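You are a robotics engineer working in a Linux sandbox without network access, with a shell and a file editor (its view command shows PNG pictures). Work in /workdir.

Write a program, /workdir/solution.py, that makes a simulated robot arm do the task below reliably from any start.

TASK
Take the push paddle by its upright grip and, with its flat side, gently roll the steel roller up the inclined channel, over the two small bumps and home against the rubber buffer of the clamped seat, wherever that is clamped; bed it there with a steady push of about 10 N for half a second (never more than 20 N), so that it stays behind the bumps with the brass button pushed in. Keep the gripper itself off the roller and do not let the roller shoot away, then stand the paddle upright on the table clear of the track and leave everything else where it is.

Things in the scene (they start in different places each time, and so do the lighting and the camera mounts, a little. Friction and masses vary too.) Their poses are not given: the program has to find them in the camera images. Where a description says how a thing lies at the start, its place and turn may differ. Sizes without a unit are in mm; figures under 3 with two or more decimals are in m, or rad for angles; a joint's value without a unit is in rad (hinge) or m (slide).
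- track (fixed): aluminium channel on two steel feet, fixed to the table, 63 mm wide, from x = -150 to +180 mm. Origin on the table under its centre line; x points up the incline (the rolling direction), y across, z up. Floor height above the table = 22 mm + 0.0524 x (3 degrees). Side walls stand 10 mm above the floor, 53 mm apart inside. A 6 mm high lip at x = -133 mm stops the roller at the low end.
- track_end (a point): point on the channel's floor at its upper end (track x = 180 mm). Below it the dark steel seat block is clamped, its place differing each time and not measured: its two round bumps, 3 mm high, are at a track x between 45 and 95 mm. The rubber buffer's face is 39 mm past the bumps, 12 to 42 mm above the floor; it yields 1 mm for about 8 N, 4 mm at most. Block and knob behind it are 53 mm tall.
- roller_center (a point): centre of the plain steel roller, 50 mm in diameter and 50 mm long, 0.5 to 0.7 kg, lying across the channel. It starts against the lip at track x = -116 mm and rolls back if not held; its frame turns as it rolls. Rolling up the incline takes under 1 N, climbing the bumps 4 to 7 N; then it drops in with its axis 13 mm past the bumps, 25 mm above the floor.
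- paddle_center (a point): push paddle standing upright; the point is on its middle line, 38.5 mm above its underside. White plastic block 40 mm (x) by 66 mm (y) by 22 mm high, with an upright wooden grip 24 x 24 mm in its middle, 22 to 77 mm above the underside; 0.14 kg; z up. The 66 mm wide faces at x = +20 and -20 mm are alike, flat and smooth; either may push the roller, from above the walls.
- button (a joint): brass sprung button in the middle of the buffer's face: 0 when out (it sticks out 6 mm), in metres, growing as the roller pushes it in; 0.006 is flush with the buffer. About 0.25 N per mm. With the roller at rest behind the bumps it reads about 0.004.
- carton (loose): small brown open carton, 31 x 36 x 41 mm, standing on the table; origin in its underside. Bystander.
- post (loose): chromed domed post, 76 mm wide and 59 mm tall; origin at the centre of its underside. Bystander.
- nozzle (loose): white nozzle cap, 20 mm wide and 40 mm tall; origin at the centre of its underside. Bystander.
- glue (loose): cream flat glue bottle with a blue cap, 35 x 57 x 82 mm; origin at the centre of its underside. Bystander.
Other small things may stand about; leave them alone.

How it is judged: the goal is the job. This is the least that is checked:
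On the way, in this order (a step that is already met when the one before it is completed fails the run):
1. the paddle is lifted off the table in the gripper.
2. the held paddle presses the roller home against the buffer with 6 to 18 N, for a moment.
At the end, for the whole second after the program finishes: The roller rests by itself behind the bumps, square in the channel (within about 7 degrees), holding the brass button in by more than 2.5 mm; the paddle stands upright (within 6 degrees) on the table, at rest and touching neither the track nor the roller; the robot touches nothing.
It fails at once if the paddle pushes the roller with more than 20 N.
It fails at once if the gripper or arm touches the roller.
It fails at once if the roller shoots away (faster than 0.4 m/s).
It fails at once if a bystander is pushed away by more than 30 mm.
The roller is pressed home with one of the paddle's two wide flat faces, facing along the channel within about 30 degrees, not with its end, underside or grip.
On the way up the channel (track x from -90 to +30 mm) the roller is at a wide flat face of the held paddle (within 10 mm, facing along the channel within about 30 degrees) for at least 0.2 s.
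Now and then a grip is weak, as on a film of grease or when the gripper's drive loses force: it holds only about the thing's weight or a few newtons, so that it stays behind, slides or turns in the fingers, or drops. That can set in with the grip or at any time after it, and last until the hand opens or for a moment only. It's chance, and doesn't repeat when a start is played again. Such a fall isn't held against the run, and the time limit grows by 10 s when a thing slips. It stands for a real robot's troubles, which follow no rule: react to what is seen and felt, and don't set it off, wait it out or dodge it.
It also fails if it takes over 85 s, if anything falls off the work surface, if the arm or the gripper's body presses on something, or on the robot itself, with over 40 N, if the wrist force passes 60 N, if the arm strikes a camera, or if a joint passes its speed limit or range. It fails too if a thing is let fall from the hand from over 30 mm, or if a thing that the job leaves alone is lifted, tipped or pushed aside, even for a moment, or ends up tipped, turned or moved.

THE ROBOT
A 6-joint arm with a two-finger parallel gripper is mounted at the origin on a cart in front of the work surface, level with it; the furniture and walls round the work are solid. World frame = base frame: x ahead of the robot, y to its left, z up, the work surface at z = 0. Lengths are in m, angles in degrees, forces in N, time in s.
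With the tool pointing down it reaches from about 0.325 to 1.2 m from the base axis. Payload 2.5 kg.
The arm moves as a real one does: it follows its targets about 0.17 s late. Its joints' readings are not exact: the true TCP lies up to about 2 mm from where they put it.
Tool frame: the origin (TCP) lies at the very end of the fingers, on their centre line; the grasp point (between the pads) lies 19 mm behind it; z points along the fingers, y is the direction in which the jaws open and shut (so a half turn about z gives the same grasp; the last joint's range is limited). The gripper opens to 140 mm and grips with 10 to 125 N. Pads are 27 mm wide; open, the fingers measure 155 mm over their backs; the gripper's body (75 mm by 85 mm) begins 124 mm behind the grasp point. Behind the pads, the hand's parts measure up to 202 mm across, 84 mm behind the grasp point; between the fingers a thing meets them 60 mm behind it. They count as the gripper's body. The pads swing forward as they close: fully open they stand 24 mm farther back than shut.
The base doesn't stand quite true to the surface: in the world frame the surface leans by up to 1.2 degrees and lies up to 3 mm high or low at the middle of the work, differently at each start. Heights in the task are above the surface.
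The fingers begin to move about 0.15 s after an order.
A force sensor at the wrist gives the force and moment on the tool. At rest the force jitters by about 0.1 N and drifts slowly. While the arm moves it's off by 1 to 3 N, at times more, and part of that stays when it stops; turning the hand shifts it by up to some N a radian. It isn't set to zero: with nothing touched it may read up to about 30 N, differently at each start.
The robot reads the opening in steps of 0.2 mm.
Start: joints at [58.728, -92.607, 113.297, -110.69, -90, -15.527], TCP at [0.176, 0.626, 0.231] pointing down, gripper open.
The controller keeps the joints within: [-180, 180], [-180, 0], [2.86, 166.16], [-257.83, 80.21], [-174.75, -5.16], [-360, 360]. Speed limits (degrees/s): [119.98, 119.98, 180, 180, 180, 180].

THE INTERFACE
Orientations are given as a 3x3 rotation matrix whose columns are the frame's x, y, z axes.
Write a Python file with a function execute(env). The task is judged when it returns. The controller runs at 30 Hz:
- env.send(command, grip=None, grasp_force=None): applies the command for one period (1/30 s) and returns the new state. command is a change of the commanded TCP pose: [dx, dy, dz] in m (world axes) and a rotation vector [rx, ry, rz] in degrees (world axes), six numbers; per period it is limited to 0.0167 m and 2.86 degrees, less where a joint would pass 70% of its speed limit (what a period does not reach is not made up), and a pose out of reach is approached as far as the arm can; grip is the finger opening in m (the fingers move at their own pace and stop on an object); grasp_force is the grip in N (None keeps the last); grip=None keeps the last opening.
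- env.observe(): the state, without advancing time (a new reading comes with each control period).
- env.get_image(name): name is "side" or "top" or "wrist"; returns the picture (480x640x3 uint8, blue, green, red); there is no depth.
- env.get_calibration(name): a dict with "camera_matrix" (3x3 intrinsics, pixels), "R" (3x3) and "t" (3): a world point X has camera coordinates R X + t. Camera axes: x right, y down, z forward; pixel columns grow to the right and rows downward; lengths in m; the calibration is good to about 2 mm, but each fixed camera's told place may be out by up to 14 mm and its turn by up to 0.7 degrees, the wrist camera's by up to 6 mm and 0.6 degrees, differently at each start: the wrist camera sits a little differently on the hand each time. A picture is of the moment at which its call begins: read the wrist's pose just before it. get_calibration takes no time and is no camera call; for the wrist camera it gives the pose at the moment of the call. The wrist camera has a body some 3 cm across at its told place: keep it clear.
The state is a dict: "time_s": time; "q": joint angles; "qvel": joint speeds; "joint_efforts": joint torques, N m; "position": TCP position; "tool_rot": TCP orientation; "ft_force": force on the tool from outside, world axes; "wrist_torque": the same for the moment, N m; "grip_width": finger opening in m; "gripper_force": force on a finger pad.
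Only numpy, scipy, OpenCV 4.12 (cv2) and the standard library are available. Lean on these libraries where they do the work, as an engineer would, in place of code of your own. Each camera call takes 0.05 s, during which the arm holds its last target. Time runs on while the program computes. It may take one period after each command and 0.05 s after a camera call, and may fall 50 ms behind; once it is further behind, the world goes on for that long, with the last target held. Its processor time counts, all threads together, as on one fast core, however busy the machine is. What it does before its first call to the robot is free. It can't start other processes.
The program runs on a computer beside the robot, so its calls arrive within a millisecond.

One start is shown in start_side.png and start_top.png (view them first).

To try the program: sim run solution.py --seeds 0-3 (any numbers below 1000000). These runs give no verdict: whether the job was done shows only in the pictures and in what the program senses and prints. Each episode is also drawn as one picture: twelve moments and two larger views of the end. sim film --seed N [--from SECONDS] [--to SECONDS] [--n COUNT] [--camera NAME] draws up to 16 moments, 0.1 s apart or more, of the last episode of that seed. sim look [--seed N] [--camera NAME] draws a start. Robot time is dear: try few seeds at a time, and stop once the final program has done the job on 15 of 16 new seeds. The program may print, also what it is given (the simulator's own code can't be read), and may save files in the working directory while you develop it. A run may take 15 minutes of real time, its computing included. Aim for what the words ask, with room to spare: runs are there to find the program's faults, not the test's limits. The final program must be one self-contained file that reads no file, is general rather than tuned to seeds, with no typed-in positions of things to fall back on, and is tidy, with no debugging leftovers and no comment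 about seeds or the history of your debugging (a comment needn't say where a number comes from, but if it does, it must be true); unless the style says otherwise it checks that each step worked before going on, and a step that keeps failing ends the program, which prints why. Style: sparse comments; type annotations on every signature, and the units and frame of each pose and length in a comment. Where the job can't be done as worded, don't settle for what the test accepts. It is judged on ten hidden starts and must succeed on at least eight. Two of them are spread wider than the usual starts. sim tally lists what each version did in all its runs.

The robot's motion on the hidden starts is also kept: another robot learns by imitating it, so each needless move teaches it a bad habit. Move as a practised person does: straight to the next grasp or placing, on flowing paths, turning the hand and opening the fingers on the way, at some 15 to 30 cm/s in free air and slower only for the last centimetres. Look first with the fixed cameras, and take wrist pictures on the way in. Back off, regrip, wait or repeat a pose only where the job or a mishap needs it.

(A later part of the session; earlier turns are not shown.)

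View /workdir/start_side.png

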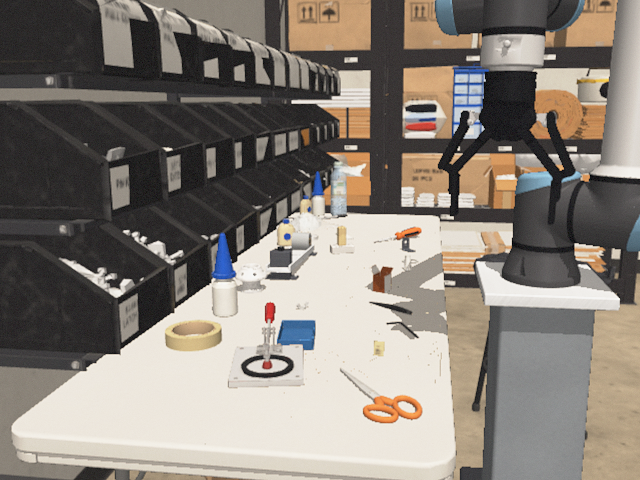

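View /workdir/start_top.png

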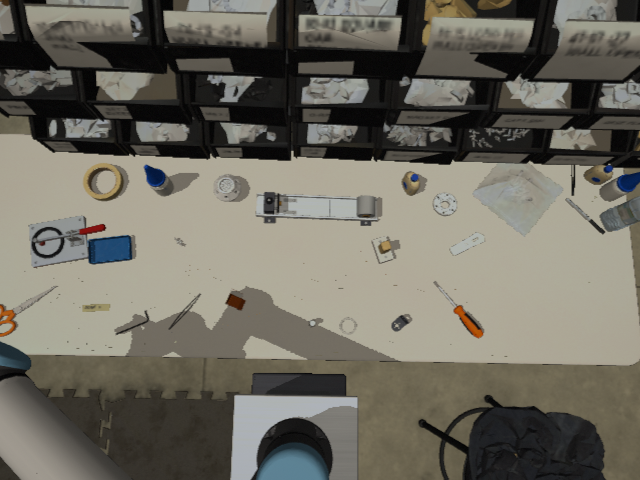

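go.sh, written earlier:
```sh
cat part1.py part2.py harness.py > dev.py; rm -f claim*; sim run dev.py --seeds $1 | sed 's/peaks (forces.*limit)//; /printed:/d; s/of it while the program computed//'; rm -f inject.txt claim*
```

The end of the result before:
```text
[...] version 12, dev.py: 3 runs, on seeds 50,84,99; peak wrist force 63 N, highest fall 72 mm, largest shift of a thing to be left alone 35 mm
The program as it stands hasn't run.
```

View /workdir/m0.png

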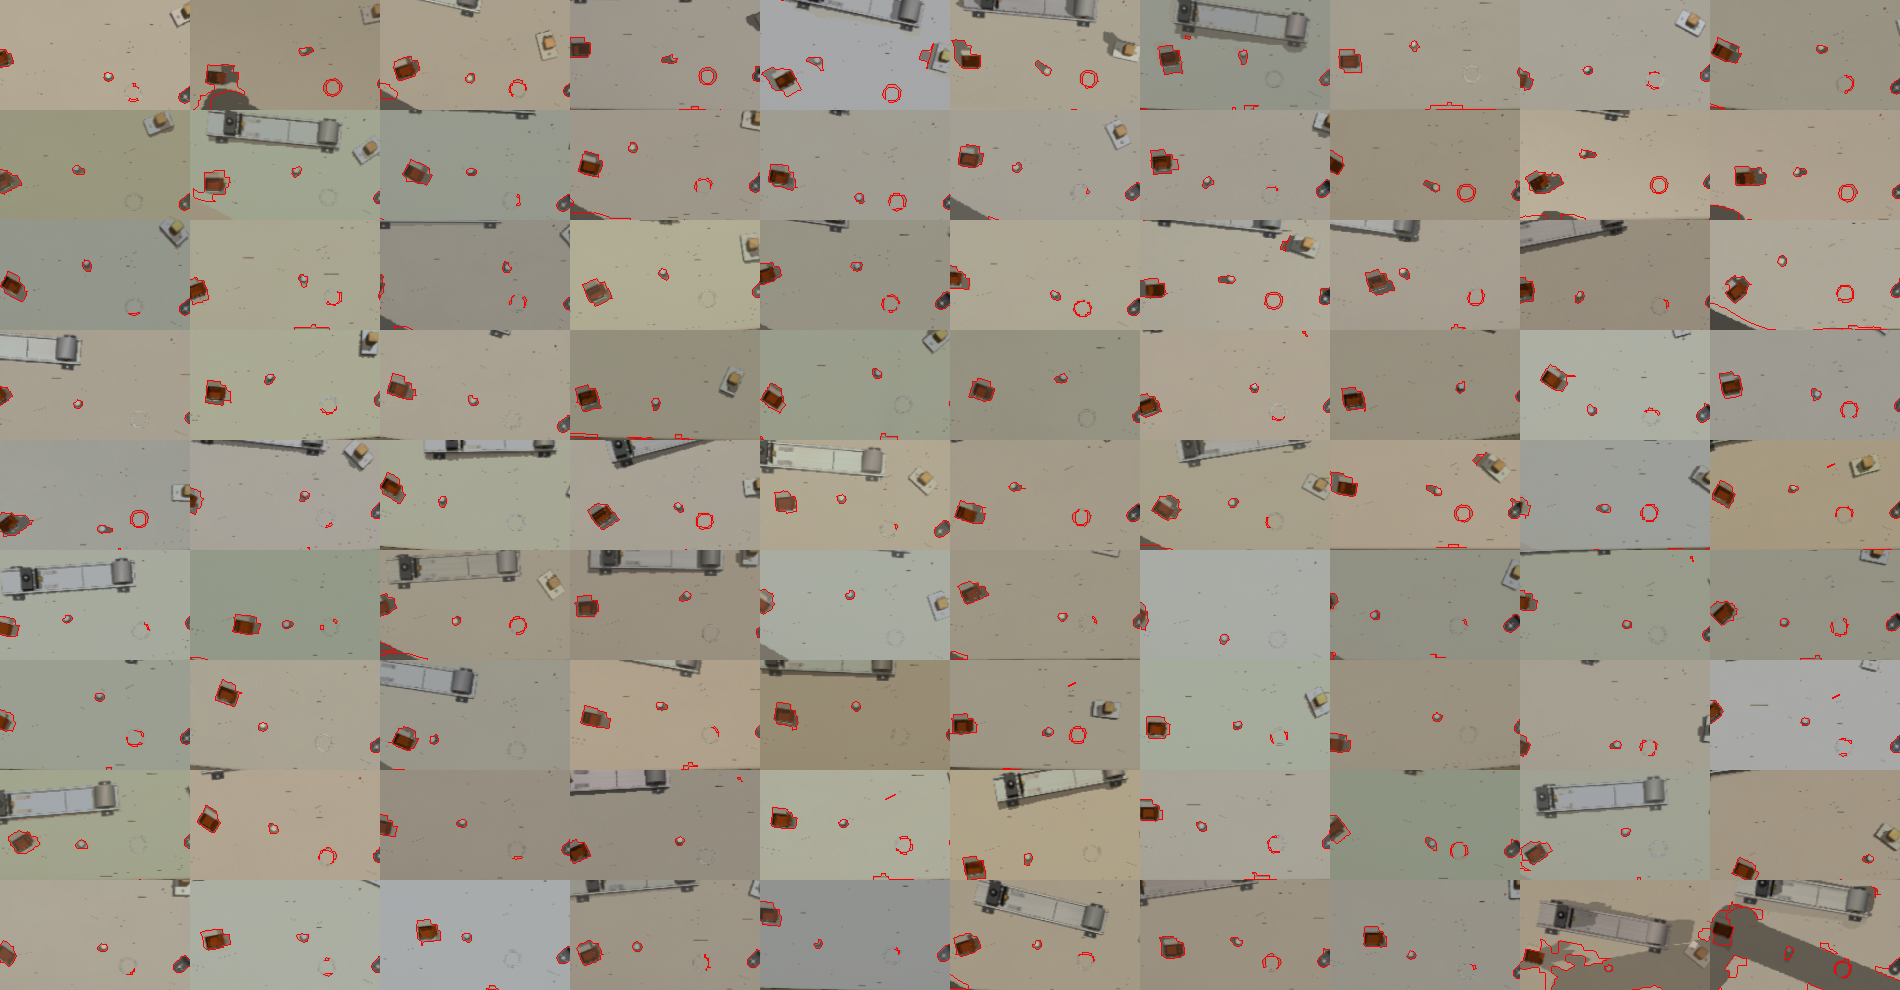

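```bash
cd /workdir; wc -l part1.py part2.py; sim film --seed 99 --from 6.8 --to 14.2 --n 12 --camera wrist; sim film --seed 84 --from 6.6 --to 21 --n 16 --camera wrist; python3 - <<'E'
import pickle,numpy as np
np.set_printoptions(suppress=True,precision=1,linewidth=200)
for r,a,b in((33,13.4,14.3),(35,10.6,21.5)):
    v,st,L=pickle.load(open('runs/r%d.pkl'%r,'rb'));P=st[0][0]['position'].copy()-st[0][1][:3];k=0
    for s,c,g in st:
        P=P+c[:3];k+=1
        if a<s['time_s']<b and k%(2 if r==33 else 9)==0: print(round(s['time_s'],2),s['position']*1e3,P*1e3,s['ft_force']-st[0][0]['ft_force'],s['grip_width'],s['q'])
E
```

```text
  591 part1.py
  809 part2.py
 1400 total
picture: /workdir/pics/part_6_99.png
picture: /workdir/pics/part_7_84.png
13.41 [563.1 -87.1 106. ] [564.8 -82.9  94.4] [ 0.2 -0.2  0.1] 0.043968 [ -37.5  -78.7  113.   -90.6  -73.9 -172. ]
13.47 [564.1 -85.7 101.2] [565.8 -81.5  89.6] [ 1.4  0.1 -0.4] 0.043968 [ -37.6  -77.8  112.7  -90.1  -73.6 -170.3]
13.54 [565.1 -84.3  96.4] [566.8 -80.1  84.8] [ 1.5  0.7 -0.4] 0.043968 [ -37.7  -76.9  112.4  -89.6  -73.2 -168.6]
13.61 [566.  -82.9  91.6] [567.5 -78.3  79.7] [ 0.4 -0.1  0.6] 0.043968 [ -37.7  -75.9  112.1  -89.1  -72.8 -166.9]
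13.68 [567.  -81.4  86.8] [567.5 -75.5  74.1] [ 0.6 -0.2  0.2] 0.043968 [ -37.8  -75.   111.8  -88.7  -72.4 -165.3]
13.74 [567.7 -79.6  81.6] [566.6 -71.7  68. ] [ 0.3 -0.3  0.2] 0.043968 [ -37.8  -74.1  111.6  -88.3  -72.  -163.7]
13.81 [567.8 -77.   76.1] [564.9 -67.1  62.1] [ 1.   0.5 -0. ] 0.043968 [ -37.8  -73.4  111.5  -88.1  -71.7 -162.4]
13.88 [567.2 -73.6  70.3] [562.8 -62.5  56.8] [-0.2  0.   0.7] 0.043968 [ -37.7  -72.8  111.7  -88.2  -71.4 -161.3]
13.94 [565.9 -69.6  64.6] [560.8 -58.   51.8] [0.2 0.5 0.2] 0.043968 [ -37.6  -72.4  112.1  -88.5  -71.2 -160.6]
14.01 [564.2 -65.2  59.2] [558.8 -53.8  47.2] [-0.   0.5  0. ] 0.043968 [ -37.5  -72.1  112.6  -89.1  -71.  -160.1]
14.07 [562.3 -60.8  54.1] [557.  -49.9  42.9] [-0.2  0.6 -0.3] 0.043968 [ -37.3  -72.   113.1  -89.7  -70.9 -159.8]
14.14 [560.4 -56.6  49.4] [555.3 -46.3  38.9] [ 0.5  0.7 -0. ] 0.043968 [ -37.1  -71.9  113.7  -90.3  -70.7 -159.6]
14.21 [559.1 -52.7  45.7] [558.8 -53.8  47.4] [-0.9 -7.4 66.4] 0.043968 [ -36.9  -71.9  114.1  -90.8  -70.6 -159.4]
10.68 [ 619.6 -204.   259.9] [ 618.8 -202.9  259.2] [ 1.  -0.8 -0. ] 0.10992 [ -33.7  -93.3  110.9 -107.6  -90.  -163.2]
10.98 [ 618.8 -201.4  250.5] [ 616.6 -196.9  238.5] [ 0.8 -0.5 -0.1] 0.058395 [ -34.5  -94.6  113.5 -111.   -88.2 -166.7]
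11.28 [ 616.2 -194.6  227.1] [ 614.  -189.8  214.1] [ 1.7 -1.1  0.5] 0.043968 [ -36.8  -97.3  119.9 -119.3  -83.8 -175.3]
11.58 [ 613.6 -187.6  202.7] [ 611.4 -182.8  189.8] [ 0.8 -1.7  0.9] 0.043968 [ -39.4  -99.6  126.6 -128.2  -78.7 -184.1]
11.88 [ 611.1 -180.6  178.3] [ 608.8 -175.7  165.5] [ 1.2 -1.   1.1] 0.043968 [ -42.3 -101.1  133.2 -137.5  -73.2 -192.9]
12.18 [ 608.6 -173.7  154. ] [ 606.2 -168.7  141.2] [ 1.1 -0.7 -0.7] 0.043968 [ -45.6 -101.4  139.6 -147.4  -67.3 -201.5]
12.48 [ 606.  -166.7  129.5] [ 603.6 -161.6  116.9] [ 1.4 -1.4  0.2] 0.043968 [ -49.1 -100.   145.9 -158.5  -60.9 -210. ]
12.78 [ 603.5 -159.8  105. ] [ 601.  -154.6   92.5] [ 1.8 -0.6 -0.2] 0.043968 [ -52.9  -95.7  151.8 -171.5  -54.2 -218.3]
13.08 [ 601.1 -153.    80.4] [ 600.  -147.5   67.7] [ 1.9 -1.4  0.2] 0.043968 [ -56.8  -87.1  157.  -188.   -47.2 -226.3]
13.38 [ 610.2 -146.6   55.8] [ 622.1 -143.1   45.1] [ 1.8 -0.1 -0.1] 0.043968 [ -57.7  -74.3  159.  -206.2  -43.  -229.4]
13.68 [ 632.9 -143.1   38. ] [ 642.9 -140.8   30.5] [ 1.4 -1.1  0.6] 0.043968 [ -54.4  -67.5  156.8 -214.2  -44.4 -225.6]
13.98 [ 650.3 -141.1   25.8] [ 656.4 -139.4   21. ] [ 0.1 -0.3  2.9] 0.043968 [ -51.9  -63.8  154.8 -217.9  -45.9 -222.8]
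14.28 [ 660.4 -139.9   18.7] [ 662.3 -138.7   16.8] [ 0.5 -0.8  2.4] 0.043968 [ -50.6  -62.   153.6 -219.6  -46.7 -221.3]
14.58 [ 663.4 -139.5   16.5] [ 662.9 -138.6   16.4] [ 0.3 -0.6  2.8] 0.043968 [ -50.2  -61.5  153.3 -220.1  -46.9 -220.9]
14.88 [ 663.6 -139.5   16.3] [ 662.9 -138.6   16.4] [ 1.5 -0.4  0.7] 0.00916 [ -50.1  -61.4  153.3 -220.1  -47.  -220.8]
15.18 [ 663.6 -139.5   16.3] [ 662.9 -138.6   16.4] [ 1.6 -0.4  0.7] 0.0 [ -50.1  -61.4  153.3 -220.1  -47.  -220.8]
15.48 [ 663.6 -139.5   16.3] [ 662.9 -138.6   16.4] [ 1.7 -0.5  0.7] 0.055876 [ -50.1  -61.4  153.3 -220.1  -47.  -220.8]
15.78 [ 660.8 -139.9   18.2] [ 649.6 -140.1   25.7] [ 1.9 -0.3  0.4] 0.056105 [ -50.5  -61.9  153.6 -219.7  -46.7 -221.2]
16.08 [ 633.2 -143.2   37.8] [ 614.  -144.    52.6] [2.2 0.6 0.1] 0.056105 [ -54.4  -67.4  156.7 -214.3  -44.4 -225.6]
16.38 [ 609.  -145.9   70.1] [ 605.9 -144.9   84.5] [0.8 0.4 1. ] 0.056105 [ -58.1  -77.3  159.1 -203.5  -42.4 -230.1]
16.68 [ 606.7 -145.9   86.1] [ 605.9 -144.9   91.4] [ 1.5 -0.4 -0.4] 0.065952 [ -58.1  -82.6  158.8 -197.2  -42.9 -230.6]
16.98 [ 608.4 -147.7   96.9] [ 605.9 -144.9  115.6] [ 0.8  0.3 -0.3] 0.10992 [ -50.7  -94.4  151.8 -173.4  -55.7 -228.6]
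17.28 [ 608.9 -147.4  125. ] [ 605.9 -144.9  141.7] [ 2.7 -0.3  1.9] 0.10992 [ -37.6  -97.2  135.  -141.2  -77.  -222.1]
17.58 [ 607.4 -146.1  146.3] [ 605.9 -144.9  150.1] [ 3.6 -0.6  0.5] 0.10992 [ -30.8  -92.6  123.4 -123.   -88.2 -217. ]
18.15 [ 606.6 -145.8  150. ] [ 606.1 -144.9  150. ] [ 2.3 -0.3  0. ] 0.10992 [ -29.7  -91.6  121.3 -119.8  -90.  -216. ]
18.5 [ 612.7 -145.6  147.3] [ 620.  -144.3  143.7] [ 1.8 -0.3 -0. ] 0.056792 [ -29.4  -90.8  120.9 -120.1  -90.  -209.8]
18.85 [ 630.8 -144.8  139. ] [ 639.1 -143.6  134.9] [1.9 0.6 1.6] 0.056105 [ -28.6  -88.7  119.7 -121.   -89.9 -191.6]
19.2 [ 649.8 -144.   130.2] [ 658.2 -142.8  126.1] [ 0.7 -0.8 -0.1] 0.056105 [ -27.8  -86.4  118.4 -121.8  -89.8 -172.4]
19.55 [ 668.8 -143.2  121.4] [ 677.  -142.   117.4] [ 1.5 -0.6  0.3] 0.056105 [ -27.   -84.2  117.  -122.6  -89.7 -153.2]
19.9 [ 687.  -142.5  110.4] [ 691.6 -141.3   96.8] [ 1.  -0.5  0.1] 0.056105 [ -26.3  -82.   115.7 -123.5  -89.6 -135. ]
20.25 [ 692.7 -142.    77.6] [ 692.1 -141.    63.5] [ 0.7 -0.7 -0.3] 0.056105 [ -26.1  -79.5  116.7 -127.   -89.5 -129. ]
20.55 [ 693.  -141.9   55.1] [ 692.1 -140.9   46.5] [-5.  -1.3 28.1] 0.056105 [ -26.1  -78.   117.8 -129.5  -89.5 -128.8]
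20.85 [ 693.9 -142.4   55.7] [ 692.4 -141.1   55.1] [-0.9 -0.4 10.1] 0.056105 [ -26.1  -78.1  117.7 -129.6  -89.5 -128.8]
21.15 [ 693.1 -142.    56.8] [ 692.1 -141.1   62. ] [ 0.7 -0.6 -0. ] 0.056105 [ -26.1  -78.2  117.7 -129.4  -89.5 -128.8]
21.45 [ 692.6 -141.9   80.7] [ 692.1 -141.1  111.2] [ 0.6 -0.9 -1.6] 0.10992 [ -26.   -79.7  116.6 -126.7  -89.7 -128.8]
```

View /workdir/pics/part_6_99.png

View /workdir/pics/part_7_84.png

```bash
cd /workdir; grep -n "^def \|^class \|    def " part1.py part2.py | awk -F'[(:]' '{print $2,$3}' | tr -s ' ' | paste -sd,
```

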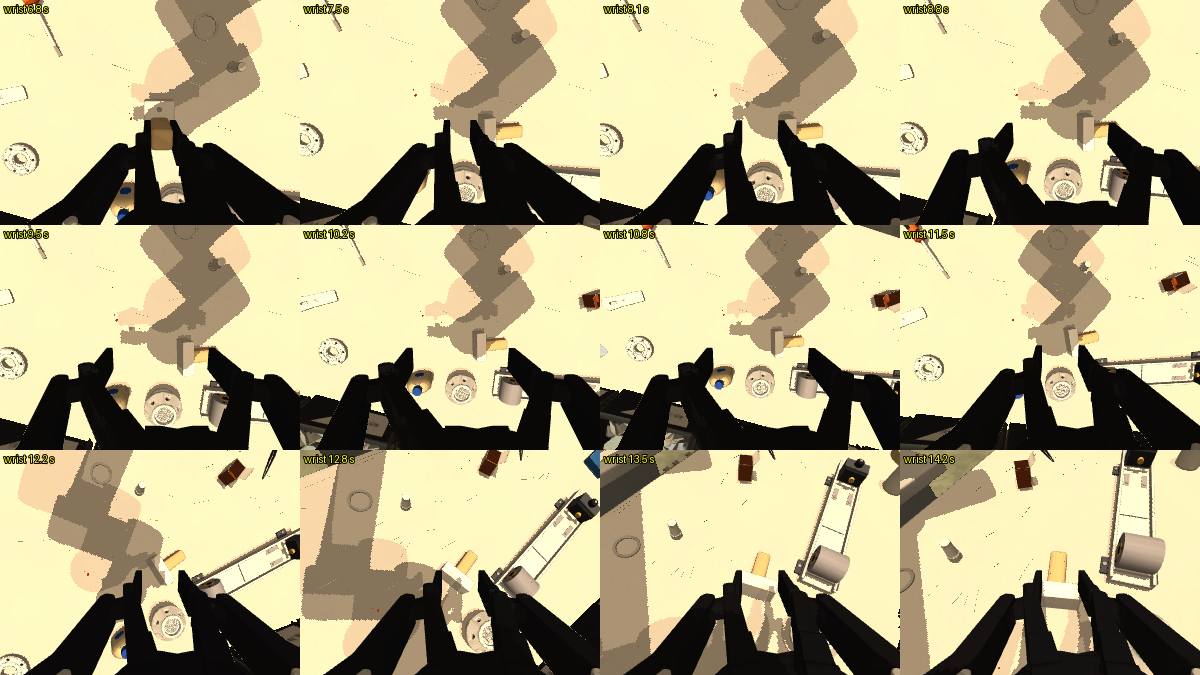

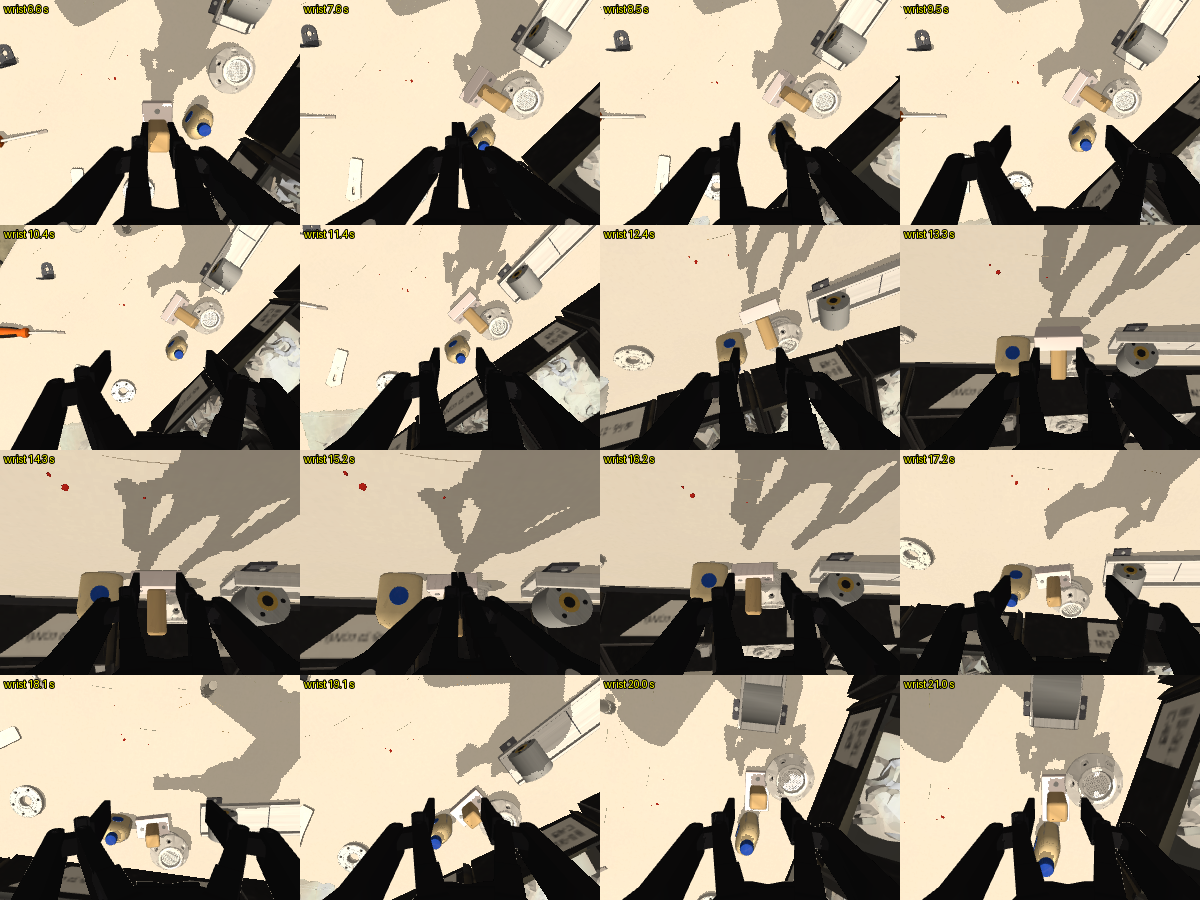

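```text
43 class Failure,47 def pose,55 def apply,59 def heading,64 def wrap,74 class Solid,85 def prism,111 def box,140 def finger_setback,151 class View,154 def __init__,169 def hand,180 def contrast,195 def tool_pose,201 def project,206 def on_plane,214 class Edges,221 def fit,230 def visible_edges,273 def shift_grid,278 def nearest_edges,309 class Scene,312 def __init__,318 def table,324 def poses,340 def __getitem__,343 def tool,350 def projection,358 def edges,361 def pixels,366 def forget,371 def update,409 def expect_paddle,422 def plan_view,429 def peaks,435 def bench_mask,446 def walls_near,468 def fit_track,490 def find_track,512 def wood_blobs,529 def find_paddle,553 class Clutter,556 def __init__,587 def room,13 def hand_pose,18 def hand_coordinates,26 def raised,31 class Path,34 def __init__,50 def timing,67 def at,72 class Arm,75 def __init__,85 def tool,89 def hand,93 def time,97 def force,101 def since_look,104 def step,117 def hold,121 def halt,127 def set_fingers,137 def struck,140 def relieve,148 def look,154 def move,205 class Slip,209 class Job,210 def __init__,229 def grasp_hand,236 def carrying,241 def on_table,245 def paddle_place,249 def channel_place,253 def pushing,258 def progress,263 def clear_of_rack,267 def choose_headings,281 def track_room,286 def in_channel,292 def corridor_blocked,296 def free_place,314 def grip_ends,320 def grip_rows,334 def hanging_depth,345 def feel_hold,352 def see_hold,358 def feel_way,364 def roller_is_seated,376 def see_way,385 def approach,397 def due,404 def see,411 def unsure,425 def grasp,444 def entry_from_above,449 def room,459 def bring_to_roller,475 def route,485 def roll_up,494 def climb_bumps,501 def stop,512 def press,530 def ease_off,542 def touch_down,548 def landed,556 def put_down,577 def let_go,587 def rise,594 def paddle_is_parked,601 def bring_over_walls,613 def bring_over_table,633 def set_down_slipped,651 def fit_standing,662 def search_paddle,677 def slant_fault,685 def righting_poses,706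 def stand_up,728 def recover,740 def reach_again,761 def walk_back,768 def work,785 def run,805 def execute
```

```bash
cd /workdir && cat part1.py
```

```bash
cd /workdir && sed -n 1,420p part2.py
```

```bash
cd /workdir && sed -n 421,820p part2.py; cat harness.py go.sh; ls
```

```text
"""Roll the steel roller up the channel into its seat with the push paddle.

Lengths are in m, angles in rad, forces in N. A pose is a 4x4 matrix from the named frame to the
world (robot base) frame unless its comment says otherwise. Frames:
  table   z = 0 on the work surface, x and y nearly the world's
  track   as in the task: on the table, x up the channel
  floor   on the channel's floor above the track's origin, x along the incline
  seat    the floor frame moved to the bumps
  paddle  at the middle of its underside, x through the wide faces
  tool    at the TCP, z along the fingers, y through the pads, the camera on the +x side
"""
from collections.abc import Callable, Sequence
from copy import deepcopy
from dataclasses import dataclass
from functools import cached_property
from typing import Any

import cv2
import numpy as np
from scipy.ndimage import uniform_filter1d
from scipy.signal import find_peaks
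from scipy.spatial.transform import Rotation

Array = np.ndarray
Vector = Sequence[float] | Array

cv2.setNumThreads(1)

INCLINE = 0.0524  # rad
FLOOR_HEIGHT = 0.022  # m above the table at the track's origin
WALL_TOP = 0.010  # m, floor frame z
ROLLER_RADIUS = 0.025  # m
ROLLER_START = -0.116  # m, floor frame x of its axis
ROLLER_SEATED = 0.013  # m, seat frame x of its axis
ROLLER_HOME = 0.014  # m, seat frame x of its axis when it meets the buffer
PADDLE_FACE = 0.020  # m, paddle frame x
PADDLE_RADIUS = 0.039  # m, half the block's diagonal
GRIP_SIDE = 0.024  # m
BLOCK_TOP = 0.022  # m, paddle frame z
GRIP_TOP = 0.077  # m, paddle frame z


class Failure(Exception):
    """A step that did not work; the message says why."""


def pose(xyz: Vector = (0, 0, 0), rotvec: Vector = (0, 0, 0)) -> Array:
    """4x4 transform from a translation (m) and a rotation vector (rad) in the parent frame."""
    matrix = np.eye(4)
    matrix[:3, :3] = cv2.Rodrigues(np.asarray(rotvec, float))[0]
    matrix[:3, 3] = xyz
    return matrix


def apply(transform: Array, points: Vector) -> Array:
    return np.asarray(points, float) @ transform[:3, :3].T + transform[:3, 3]


def heading(transform: Array) -> float:
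    """Direction of the frame's x axis about the parent's z, rad."""
    return float(np.arctan2(transform[1, 0], transform[0, 0]))


def wrap(angle: float) -> float:
    return (angle + np.pi) % (2 * np.pi) - np.pi


# ---------------------------------------------------------------- shapes

BRIGHT, DARK, WOOD = 0, 1, 2  # how a solid stands out from what is round it


@dataclass
class Solid:
    """Convex prism with points along its edges; m, in its body's frame."""
    look: int
    planes: Array  # inside where planes @ [x, y, z, 1] <= 0
    corners: Array
    points: Array
    tangents: Array
    cap_normals: Array  # the two faces that meet at each point
    side_normals: Array


def prism(look: int, outline: Array, low: float, high: float, frame: Array | None = None,
          spacing: float = 0.004) -> Solid:
    """Extrude a counter-clockwise outline along z of `frame` (in the body's frame); m."""
    frame = np.eye(4) if frame is None else frame
    up = np.array([0.0, 0.0, 1.0])
    base = np.c_[outline, np.zeros(len(outline))]
    sides = np.cross(np.roll(base, -1, axis=0) - base, up)
    sides /= np.linalg.norm(sides, axis=1, keepdims=True)
    edges = []
    for i, (a, b) in enumerate(zip(base, np.roll(base, -1, axis=0))):
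        edges += [(a + high * up, b + high * up, up, sides[i]),
                  (a + low * up, b + low * up, -up, sides[i]),
                  (a + low * up, a + high * up, sides[i - 1], sides[i])]
    rows = []
    for a, b, cap, side in edges:
        length = np.linalg.norm(b - a)
        count = max(1, int(length / spacing))
        rows += [(a + (b - a) * (k + 1) / (count + 1), (b - a) / length, cap, side)
                 for k in range(count)]
    points, *directions = np.array(rows).transpose(1, 0, 2)
    planes = np.vstack([np.c_[sides, -(sides * base).sum(1)], [0, 0, 1, -high], [0, 0, -1, low]])
    corners = np.vstack([base + low * up, base + high * up])
    return Solid(look, planes @ np.linalg.inv(frame), apply(frame, corners), apply(frame, points),
                 *(d @ frame[:3, :3].T for d in directions))


def box(look: int, x: Vector, y: Vector, z: Vector, frame: Array | None = None,
        spacing: float = 0.004) -> Solid:
    """Box from its extents, given in mm in `frame`."""
    outline = np.array([[x[0], y[0]], [x[1], y[0]], [x[1], y[1]], [x[0], y[1]]]) / 1000
    return prism(look, outline, z[0] / 1000, z[1] / 1000, frame, spacing)


FLOOR = pose((0, 0, FLOOR_HEIGHT), (0, -INCLINE, 0))  # floor frame in the track frame
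CIRCLE = np.array([[np.cos(a), np.sin(a)] for a in np.arange(32) * np.pi / 16])
ROUNDED_GRIP = np.array([[6, -5], [6, 5], [5, 6], [-5, 6],
                         [-6, 5], [-6, -5], [-5, -6], [5, -6]]) * 0.0115 / 6
BODIES = {  # outlines as the cameras see them, a little inside the rounded edges
    "track": [box(BRIGHT, (-150, 180), (27, 31), (-5, 10), FLOOR, 0.009),
              box(BRIGHT, (-150, 180), (-31, -27), (-5, 10), FLOOR, 0.009),
              box(DARK, (-21, -19), (-23, 23), (0, 0.1), FLOOR),
              box(DARK, (-135, -105), (-42.5, 42.5), (0, 6)),
              box(DARK, (130, 160), (-42.5, 42.5), (0, 6))],
    "seat": [box(DARK, (39.4, 44.6), (-22.5, 22.5), (12.4, 41.6)),
             box(DARK, (52.5, 79.5), (-25.3, 25.3), (0, 41.6))],
    "roller": [prism(DARK, CIRCLE * ROLLER_RADIUS, -0.025, 0.025, pose(rotvec=(np.pi / 2, 0, 0)))],
    "paddle": [box(BRIGHT, (-19.4, 19.4), (-32.6, 32.6), (0, 22), spacing=0.003),
               prism(WOOD, ROUNDED_GRIP, 0.022, 0.076, spacing=0.003)],
    "left": [box(DARK, (-13, 13), (0, 7.2), (-35, 0), spacing=0.002)],
    "right": [box(DARK, (-13, 13), (-7.2, 0), (-35, 0), spacing=0.002)],
}
FIXTURE = ("track", "seat", "roller")
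FINGERS = ("left", "right")


def finger_setback(opening: float) -> float:
    """How far the finger tips stand behind the TCP at an opening; m."""
    link, offset = 0.1, 0.0048
    return float(link - np.sqrt(link ** 2 - (opening / 2 - offset) ** 2))


# ---------------------------------------------------------------- pictures

LOG_SCALE = np.log(np.arange(256, dtype=np.float32) + 20)


class View:
    """A picture with the told camera pose and the hand's state at that moment."""

    def __init__(self, name: str, image: Array, calibration: dict[str, Array],
                 state: dict[str, Any], velocity: Vector = (0,) * 6) -> None:
        self.name = name
        self.velocity = np.asarray(velocity, float)  # of the tool: m/s and rad/s, world axes
        self.image = image
        self.intrinsics = np.asarray(calibration["camera_matrix"])
        self.told = pose(calibration["t"])  # world frame in the camera frame
        self.told[:3, :3] = calibration["R"]
        self.tool = tool_pose(state)
        self.opening = state["grip_width"]
        blue, red = (cv2.GaussianBlur(cv2.LUT(colour, LOG_SCALE), (5, 5), 0.7) for colour in cv2.split(image)[::2])
        self.light = blue
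        self.warmth = red - blue  # nearly the same in light and in shadow

    @cached_property
    def hand(self) -> Array:
        """Mask of the black fingers, which reach in from a wrist picture's lower edge."""
        if self.name != "wrist":
            return np.zeros(self.light.shape, bool)
        green = cv2.blur(self.image[..., 1], (3, 3))
        black, table = np.percentile(green[::8, ::8], (5, 70))
        count, labels = cv2.connectedComponents((green < black + 0.17 * (table - black)).astype(np.uint8))
        fingers = np.zeros(count, np.uint8)
        fingers[labels[-1][labels[-1] > 0]] = 1
        return cv2.dilate(fingers[labels], np.ones((7, 7), np.uint8)) > 0

    def contrast(self, pixels: Array, normals: Array, looks: Array) -> Array:
        """Edge strength at pixels (points x places x 2), across each point's outward normal."""
        result = np.zeros(pixels.shape[:2], np.float32)
        for look, channel, sign in ((BRIGHT, self.light, 1), (DARK, self.light, -1),
                                    (WOOD, self.warmth, 1)):
            rows = looks == look
            if rows.any():
                places = pixels[rows].astype(np.float32)
                across = 0.8 * normals[rows, None].astype(np.float32)
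                inner, outer = (cv2.remap(channel, side, None, cv2.INTER_LINEAR, borderMode=cv2.BORDER_REPLICATE)
                                for side in (places - across, places + across))
                result[rows] = sign * (inner - outer) / (0.065, 0.18, 0.14)[look]
        return result


def tool_pose(state: dict[str, Any]) -> Array:
    tool = pose(state["position"])
    tool[:3, :3] = state["tool_rot"]
    return tool


def project(projection: Array, points: Vector) -> Array:
    seen = apply(projection, points)
    return seen[..., :2] / seen[..., 2:]


def on_plane(projection: Array, pixels: Vector, height: float) -> Array:
    """Where pixels meet the plane z = height of the projection's frame; x and y in m."""
    homography = np.c_[projection[:, :2], projection[:, 2] * height + projection[:, 3]]
    points = np.insert(np.asarray(pixels, float), 2, 1, axis=-1) @ np.linalg.inv(homography).T
    return points[..., :2] / points[..., 2:]


@dataclass
class Edges:
    """The model's edge points that a view should show."""
    points: dict[str, Array]  # m, in each body's frame
    pixels: Array
    normals: Array  # outward, in the picture
    looks: Array

    def fit(self, view: View, shifts: Array, most: int = 1000) -> Array:
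        """Share of the edges seen, judged at `most` points, for each shift (pixels) of them all."""
        if len(self.looks) < 10:
            return np.zeros(len(shifts))
        some = slice(None, None, 1 + len(self.looks) // most)
        strength = view.contrast(self.pixels[some, None] + shifts, self.normals[some], self.looks[some])
        return np.clip(strength, 0, 1).mean(axis=0)


def visible_edges(view: View, projection: Array, poses: dict[str, Array]) -> Edges:
    """Outlines of the posed bodies, and the top edges of bright ones, less what is hidden."""
    eye = -np.linalg.solve(projection[:, :3], projection[:, 3])
    solids = [(name, solid) for name in poses for solid in BODIES[name]]
    parts = []
    for index, (name, solid) in enumerate(solids):
        sight = apply(np.linalg.inv(poses[name]), eye) - solid.points
        cap_seen = (solid.cap_normals * sight).sum(1) > 0
        side_seen = (solid.side_normals * sight).sum(1) > 0
        if solid.look == BRIGHT:
            keep = cap_seen & (np.abs(solid.cap_normals[:, 2]) > 0.9)
            outward = solid.side_normals[keep]
        else:
            keep = cap_seen != side_seen
            outward = solid.cap_normals[keep] + solid.side_normals[keep]
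        points = solid.points[keep]
        parts.append((points, np.full(len(points), index),
                      *(apply(poses[name], points + 1e-4 * step)
                        for step in (0, solid.tangents[keep], outward))))
    local, owner, world, along, across = (np.concatenate(column) for column in zip(*parts))
    pixels = project(projection, world)
    normals = (project(projection, along) - pixels)[:, ::-1] * (1, -1)
    normals *= np.sign((normals * (project(projection, across) - pixels)).sum(1))[:, None]
    normals /= np.linalg.norm(normals, axis=1, keepdims=True) + 1e-12

    size = np.array(view.light.shape[::-1])
    shown = ((pixels > 4) & (pixels < size - 5)).all(axis=1)
    column, row = np.clip(pixels, 0, size - 1).astype(int).T
    shown &= ~view.hand[row, column] | np.array([name in FINGERS for name, _ in solids])[owner]
    for index, (name, solid) in enumerate(solids):
        planes = solid.planes @ np.linalg.inv(poses[name])
        start = planes[:, :3] @ world.T + planes[:, 3:] + 0.0005
        slope = planes[:, :3] @ (eye - world).T
        crossing = -start / np.where(slope == 0, 1e-12, slope)
        enter = np.where(slope < 0, crossing, 0).max(axis=0)
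        leave = np.where(slope >= 0, crossing, 1).min(axis=0)
        shown &= (enter >= leave) | (owner == index)
    names = np.array([name for name, _ in solids])[owner]
    looks = np.array([solid.look for _, solid in solids])[owner]
    return Edges({name: local[shown & (names == name)] for name in poses},
                 pixels[shown], normals[shown], looks[shown])


def shift_grid(radius: float, step: float) -> Array:
    count = int(radius / step)
    return np.mgrid[-count:count + 1, -count:count + 1].reshape(2, -1).T * float(step)


def nearest_edges(view: View, edges: Edges, reach: int) -> tuple[Array, Array]:
    """Offset (pixels, along the normal) and weight of the picture's edge at each model point."""
    steps = np.arange(-reach - 1, reach + 1.5, 0.5)
    strength = view.contrast(edges.pixels[:, None] + steps[:, None] * edges.normals[:, None],
                             edges.normals, edges.looks)
    before, here, after = strength[:, :-2], strength[:, 1:-1], strength[:, 2:]
    merit = np.clip(here, 0, 1.5) * ((here > before) & (here >= after))
    best = (merit * np.exp(-(steps[1:-1] / reach) ** 2)).argmax(axis=1)
    rows = np.arange(len(best))
    before, here, after = before[rows, best], here[rows, best], after[rows, best]
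    fine = 0.25 * (after - before) / np.maximum(2 * here - before - after, 1e-6)
    return steps[1:-1][best] + np.clip(fine, -0.5, 0.5), np.clip(merit[rows, best] - 0.2, 0, 1)


# ---------------------------------------------------------------- scene estimate

WRIST, TOP = slice(0, 6), slice(6, 12)  # camera mount errors: m and rad, camera frame
TABLE = slice(12, 15)  # height (m) at the middle of the work and lean about world x, y (rad)
TRACK = slice(15, 18)  # x, y (m) and turn (rad), table frame
BUMPS = 18  # m, floor frame x
ROLLER = slice(19, 21)  # m, floor frame x and y
PADDLE = slice(21, 27)  # m and rad, from where it was first found
DELAY = 27  # s by which a blurred wrist picture trails its moment
PRIOR_SPREAD = np.r_[[0.003] * 3, [0.005] * 3, [0.007] * 3, [0.006] * 3, 0.002, 0.012, 0.012,
                     0.05, 0.05, 0.1, 0.02, 0.0005, 0.001, np.ones(6), 0.01]
STANDING_SPREAD = (0.03, 0.03, 1e-4, 1e-3, 1e-3, 0.2)  # m and rad, paddle frame
LOOSE_SPREAD = (0.02, 0.02, 0.008, 0.1, 0.1, 0.2)
WRIST_WANDER = np.r_[[0.0002] * 3, [0.0005] * 3]  # per fit: the joint readings are not exact
EDGE_NOISE = 2.5  # pixels; generous, as neighbouring points err together


class Scene:
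    """Iterated Kalman filter that fits the bodies and the camera mounts to edges in pictures."""

    def __init__(self) -> None:
        self.state = np.zeros(len(PRIOR_SPREAD))
        self.covariance = np.diag(PRIOR_SPREAD ** 2)
        self.middle = np.zeros(2)  # m, world frame: the table leans about this point
        self.paddle_found = np.eye(4)  # paddle frame in the table frame

    def table(self, state: Array | None = None) -> Array:
        height, *lean = (self.state if state is None else state)[TABLE]
        table = pose(rotvec=(*lean, 0))
        table[2, 3] = height - table[2, :2] @ self.middle
        return table

    def poses(self, names: Sequence[str], view: View | None = None,
              state: Array | None = None) -> dict[str, Array]:
        state = self.state if state is None else state
        table = self.table(state)
        x, y, turn = state[TRACK]
        track = table @ pose((x, y, 0), (0, 0, turn))
        floor = track @ FLOOR
        poses = {"track": track, "floor": floor, "seat": floor @ pose((state[BUMPS], 0, 0)),
                 "roller": floor @ pose((*state[ROLLER], ROLLER_RADIUS)),
                 "paddle": table @ self.paddle_found @ pose(state[PADDLE][:3], state[PADDLE][3:])}
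        if view is not None and names[0] in FINGERS:
            tool = self.tool(view, state)
            for name, side in zip(FINGERS, (0.5, -0.5)):
                poses[name] = tool @ pose((0, side * view.opening, -finger_setback(view.opening)))
        return {name: poses[name] for name in names}

    def __getitem__(self, name: str) -> Array:
        return self.poses([name])[name]

    def tool(self, view: View, state: Array | None = None) -> Array:
        """The tool's pose at the moment the picture shows."""
        motion = -view.velocity * (self.state if state is None else state)[DELAY]
        tool = pose(view.tool[:3, 3] + motion[:3], motion[3:])
        tool[:3, :3] = tool[:3, :3] @ view.tool[:3, :3]
        return tool

    def projection(self, view: View, state: Array | None = None) -> Array:
        """3x4 matrix from the world frame to pixels."""
        state = self.state if state is None else state
        error, told = state[TOP], view.told
        if view.name == "wrist":
            error, told = state[WRIST], told @ view.tool @ np.linalg.inv(self.tool(view, state))
        return view.intrinsics @ (pose(error[:3], error[3:]) @ told)[:3]

    def edges(self, view: View, names: Sequence[str], state: Array | None = None) -> Edges:
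        return visible_edges(view, self.projection(view, state), self.poses(names, view, state))

    def pixels(self, view: View, edges: Edges, state: Array) -> Array:
        poses = self.poses(list(edges.points), view, state)
        world = np.concatenate([apply(poses[name], points) for name, points in edges.points.items()])
        return project(self.projection(view, state), world)

    def forget(self, part: slice, value: Vector, spread: Vector) -> None:
        self.state[part] = value
        self.covariance[part, :] = self.covariance[:, part] = 0
        self.covariance[part, part] = np.diag(np.square(spread))

    def update(self, view: View, names: Sequence[str], search: float | None = None,
               least: float = 0.35) -> bool:
        """Fit the bodies to the view, first sliding them by up to `search` pixels.

        Without `search` they slide as far as they are unsure. The fit is kept only if the share
        `least` of their edges is then seen.
        """
        edges = self.edges(view, names)
        self.last = 0
        if len(edges.looks) < 30:
            return False
        expected = edges.pixels
        jacobian = np.column_stack([
            ((self.pixels(view, edges, self.state + 1e-6 * unit) - expected) * edges.normals).sum(1) / 1e-6
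            for unit in np.eye(len(self.state))])
        if search is None:
            spread = np.sqrt(((jacobian @ self.covariance) * jacobian).sum(1).max())
            search = np.clip(3 * spread, 6, 40)
        shifts = shift_grid(search, 2)
        edges.pixels = expected + shifts[edges.fit(view, shifts, 150).argmax()]
        prior = np.linalg.inv(self.covariance)
        for reach in (6, 4, 3, 3, 2):
            misfit, weights = nearest_edges(view, edges, reach)
            offsets = misfit + ((edges.pixels - expected) * edges.normals).sum(1)
            for _ in range(5):
                weighted = jacobian.T * weights / (1 + (3 * misfit / reach) ** 2) / EDGE_NOISE ** 2
                information = prior + weighted @ jacobian
                step = np.linalg.solve(information, weighted @ offsets)
                misfit = offsets - jacobian @ step
            edges.pixels = self.pixels(view, edges, self.state + step)
        self.last = float(edges.fit(view, np.zeros((1, 2)))[0])
        if self.last < least:
            return False
        self.state = self.state + step
        self.covariance = np.linalg.inv(information)
        self.covariance[WRIST, WRIST] += np.diag(WRIST_WANDER ** 2)
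        return True

    def expect_paddle(self, paddle: Array, spread: Vector) -> None:
        """Start afresh from a paddle pose, unsure by `spread` (m and rad, paddle frame)."""
        self.paddle_found = np.linalg.inv(self.table()) @ paddle
        self.forget(PADDLE, np.zeros(6), spread)


# ---------------------------------------------------------------- finding things

CELL = 0.0025  # m per cell of a plan
PLAN_CORNER = np.array([0.2, -0.7])  # m, table frame: a plan covers the arm's reach ahead
PLAN_SIZE = (280, 560)  # cells along x and y


def plan_view(picture: Array, projection: Array, height: float) -> Array:
    """The picture laid on the plane z = height (m) of the table frame, indexed [y, x]."""
    cells = np.array([[CELL, 0, PLAN_CORNER[0]], [0, CELL, PLAN_CORNER[1]], [0, 0, height], [0, 0, 1]])
    return cv2.warpPerspective(picture, projection @ cells, PLAN_SIZE,
                               flags=cv2.INTER_LINEAR | cv2.WARP_INVERSE_MAP)


def peaks(score: Array, count: int, apart: int) -> Array:
    """Columns and rows of the highest local maxima."""
    rows, columns = np.nonzero((score == cv2.dilate(score, np.ones((apart, apart)))) & (score > 0))
    return np.c_[columns, rows][np.argsort(-score[rows, columns])[:count]]


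def bench_mask(view: View, projection: Array) -> Array:
    """Plan of the bright bench top, with whatever stands on it."""
    plan = plan_view(view.image[..., 1], projection, 0)
    black, table = np.percentile(plan[::4, ::4], (6, 70))
    bright = (plan > black + 0.4 * (table - black)).astype(np.uint8)
    contours, _ = cv2.findContours(cv2.morphologyEx(bright, cv2.MORPH_OPEN, np.ones((9, 9))),
                                   cv2.RETR_EXTERNAL, cv2.CHAIN_APPROX_SIMPLE)
    bench = cv2.drawContours(np.zeros_like(plan), [max(contours, key=cv2.contourArea)], 0, 1, cv2.FILLED)
    return cv2.morphologyEx(bench, cv2.MORPH_CLOSE, np.ones((101, 1)))


def walls_near(slopes: Sequence[Array], place: Array) -> tuple[float, float, Array]:
    """The pair of walls that best runs up to about a place (m, table frame).

    Returns how clear they are, their direction (rad) and the place moved on to their centre line.
    """
    turns = np.radians(np.arange(0, 360, 1.5))
    along = np.stack([np.cos(turns), np.sin(turns)], axis=1)
    across = along[:, ::-1] * (-1, 1)
    offsets = np.arange(-27, 28) * CELL
    lines = place - PLAN_CORNER + offsets[:, None, None] * across
    cells = (lines - np.linspace(0.04, 0.2, 9)[:, None, None, None] * along) / CELL
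    cells = cells.reshape(-1, len(turns), 2).astype(np.float32)
    slope = sum(cv2.remap(part, cells, None, cv2.INTER_LINEAR) * across[:, axis]
                for axis, part in enumerate(slopes))
    ridges = np.abs(np.median(np.clip(slope, -0.1, 0.1).reshape(9, len(offsets), -1), axis=0))
    ridges = uniform_filter1d(ridges, 5, axis=0)
    half = round(0.03 / CELL)
    both = np.minimum(ridges[:-2 * half], ridges[2 * half:])
    offset, turn = np.unravel_index(both.argmax(), both.shape)
    return both.max(), turns[turn], place + offsets[offset + half] * across[turn]


def fit_track(scene: Scene, view: View, block: Array, turn: float) -> bool:
    """Fit the track from a rough place of its seat block (m) and direction (rad); table frame."""
    projection = scene.projection(view)
    scene.state[ROLLER] = ROLLER_START, 0
    trials = []
    for direction in turn + np.radians(np.arange(-3, 3.1, 1.0)):
        along = np.array([np.cos(direction), np.sin(direction)])
        offsets = np.mgrid[-0.17:-0.09:0.0015, -0.014:0.015:0.002].reshape(2, -1).T
        origins = block + offsets @ np.array([along, along[::-1] * (-1, 1)])
        scene.state[TRACK] = *origins.mean(axis=0), direction
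        pixels = project(projection, np.insert(origins, 2, 0.03, axis=1))
        fits = scene.edges(view, ("track", "roller")).fit(view, pixels - pixels.mean(axis=0))
        trials.append((fits.max(), *origins[fits.argmax()], direction))
    scene.state[TRACK] = max(trials)[1:]
    trials = []
    for bumps in np.arange(0.04, 0.101, 0.003):
        scene.state[BUMPS] = bumps
        trials.append((scene.edges(view, ["seat"]).fit(view, shift_grid(1, 1)).max(), bumps))
    scene.state[BUMPS] = max(trials)[1]
    return scene.update(view, FIXTURE, search=0, least=0.53)


def find_track(scene: Scene, view: View) -> None:
    """Try the dark blocks on the bench as the seat, those with walls running up to them first."""
    projection = scene.projection(view)
    value = np.log(view.image.max(axis=2).astype(np.float32) + 12)
    plan = cv2.blur(plan_view(value, projection, 0.06), (13, 13))
    darkness = cv2.blur(cv2.morphologyEx(plan, cv2.MORPH_BLACKHAT, np.ones((31, 31))), (7, 7))
    darkness *= cv2.erode(bench_mask(view, projection), np.ones((25, 25)))
    plan = plan_view(view.light, projection, 0.03)
    slopes = [cv2.Sobel(plan, cv2.CV_32F, *order) / 4 for order in ((1, 0), (0, 1))]
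    cells = peaks(darkness, 14, 21)
    guesses = []
    for (column, row), place in zip(cells, PLAN_CORNER + CELL * cells):
        walls, turn, place = walls_near(slopes, place)
        guesses.append((walls * darkness[row, column] ** 2, turn, place))
    guesses.sort(key=lambda guess: -guess[0])
    for _, turn, place in guesses:
        scene.middle = place
        if fit_track(scene, view, place, turn):
            return
    raise Failure("the track is not to be seen in the top picture")


def wood_blobs(view: View, projection: Array, height: float, margin: float) -> list[Array]:
    """Middles (pixels) of patches of about the grip's size, warmer than the table by `margin`."""
    table = view.light > np.percentile(view.light[::8, ::8], 60)
    warmth = view.warmth - np.median(view.warmth[table][::16])
    mask = (warmth > margin) & (warmth < 0.75) & ~view.hand
    mask = cv2.morphologyEx(mask.astype(np.uint8), cv2.MORPH_OPEN, np.ones((4, 4)))
    _, _, stats, middles = cv2.connectedComponentsWithStats(mask)
    blobs = []
    for area, middle in zip(stats[1:, cv2.CC_STAT_AREA], middles[1:] - 0.5):
        place, beside = on_plane(projection, [middle, middle + (1, 0)], height)
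        size = area * np.sum((beside - place) ** 2) / GRIP_SIDE ** 2
        cell = (place - PLAN_CORNER) / CELL
        if 0.4 < size < 4.5 and (cell > 0).all() and (cell < PLAN_SIZE).all():
            blobs.append(middle)
    return blobs


def find_paddle(scene: Scene, view: View, rests: Sequence[Array], spread: Vector) -> bool:
    """Try every turn of each resting pose (table frame) at each wooden patch, and refine the best.

    `spread` (m and rad, paddle frame) is how far the true pose may lie from that one.
    """
    projection = scene.projection(view) @ scene.table()
    shifts = shift_grid(2, 1) if view.name == "top" else shift_grid(6, 2)
    for margin in (0.17, 0.26, 0.1):
        trials = []
        for blob in wood_blobs(view, projection, 0.052, margin):
            for rest in rests:
                grip = apply(rest, (0, 0, 0.052))
                place = on_plane(projection, blob, grip[2])
                for turn in np.arange(0, np.pi if rest[2, 2] == 1 else 2 * np.pi, np.pi / 14):
                    paddle = pose((*place, 0), (0, 0, turn)) @ pose((*-grip[:2], 0)) @ rest
                    fit = visible_edges(view, projection, {"paddle": paddle}).fit(view, shifts).max()
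                    trials.append((fit, paddle))
        if trials:
            scene.expect_paddle(scene.table() @ max(trials, key=lambda trial: trial[0])[1], spread)
            if scene.update(view, ["paddle"], search=int(shifts.max()), least=0.58):
                return True
    return False


class Clutter:
    """What the top picture shows standing on the bench, apart from the track and the paddle."""

    def __init__(self, scene: Scene, view: View) -> None:
        projection = scene.projection(view) @ scene.table()
        plan = plan_view(view.image, projection, 0)
        ratio = np.log((plan + np.float32(20)) / (cv2.medianBlur(plan, 61) + np.float32(20)))
        marked = (np.abs(ratio).max(axis=2) > 0.075).astype(np.uint8)
        marked = cv2.morphologyEx(marked, cv2.MORPH_CLOSE, np.ones((3, 3)))
        grey = np.log(plan.mean(axis=2, dtype=np.float32) + 20)
        detail = np.maximum(cv2.morphologyEx(grey, cv2.MORPH_TOPHAT, np.ones((9, 9))),
                            cv2.morphologyEx(grey, cv2.MORPH_BLACKHAT, np.ones((5, 5))))
        no_shadow = (detail > 0.09) | (np.ptp(ratio, axis=2) > 0.2) | (ratio.max(axis=2) < -0.7)
        own = np.zeros_like(marked)
        for name, body in scene.poses(FIXTURE + ("paddle",)).items():
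            corners = apply(body, np.vstack([solid.corners for solid in BODIES[name]]))
            outline = on_plane(projection, project(scene.projection(view), corners), 0)
            outline = cv2.convexHull(np.round((outline - PLAN_CORNER) / CELL).astype(np.int32))
            cv2.fillConvexPoly(own, outline, 1)
        marked &= 1 - cv2.dilate(own, np.ones((7, 7)))
        no_shadow = (no_shadow & (cv2.dilate(own, np.ones((9, 9))) == 0)).astype(np.float32)
        marked &= cv2.dilate((cv2.blur(no_shadow, (5, 5)) > 0.19).astype(np.uint8), np.ones((13, 13)))
        _, labels, stats, _ = cv2.connectedComponentsWithStats(marked)
        scratch = stats[:, cv2.CC_STAT_AREA] < 14
        scratch |= stats[:, [cv2.CC_STAT_WIDTH, cv2.CC_STAT_HEIGHT]].min(axis=1) < 4
        things = ((marked > 0) & ~scratch[labels]).astype(np.uint8)
        bench = bench_mask(view, projection)
        free = (cv2.morphologyEx(things, cv2.MORPH_CLOSE, np.ones((5, 5))) == 0) & (bench > 0)
        outside, inside = (cv2.distanceTransform(part.astype(np.uint8), cv2.DIST_L2, 5)
                           for part in (free, ~free))
        self.distance = CELL * (outside - inside)
        far_edge = bench.shape[1] - bench[bench.any(axis=1), ::-1].argmax(axis=1)
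        self.rack = PLAN_CORNER[0] + CELL * np.percentile(far_edge, 45) - 0.01  # m, world x of the bench's far edge

    def room(self, places: Array) -> Array:
        """Distance to the nearest thing from places (x, y first, table frame), negative in it; m."""
        cells = np.round((places[..., :2] - PLAN_CORNER) / CELL).astype(int)
        cells = np.clip(cells, 0, np.array(PLAN_SIZE) - 1)
        return self.distance[cells[..., 1], cells[..., 0]]
```

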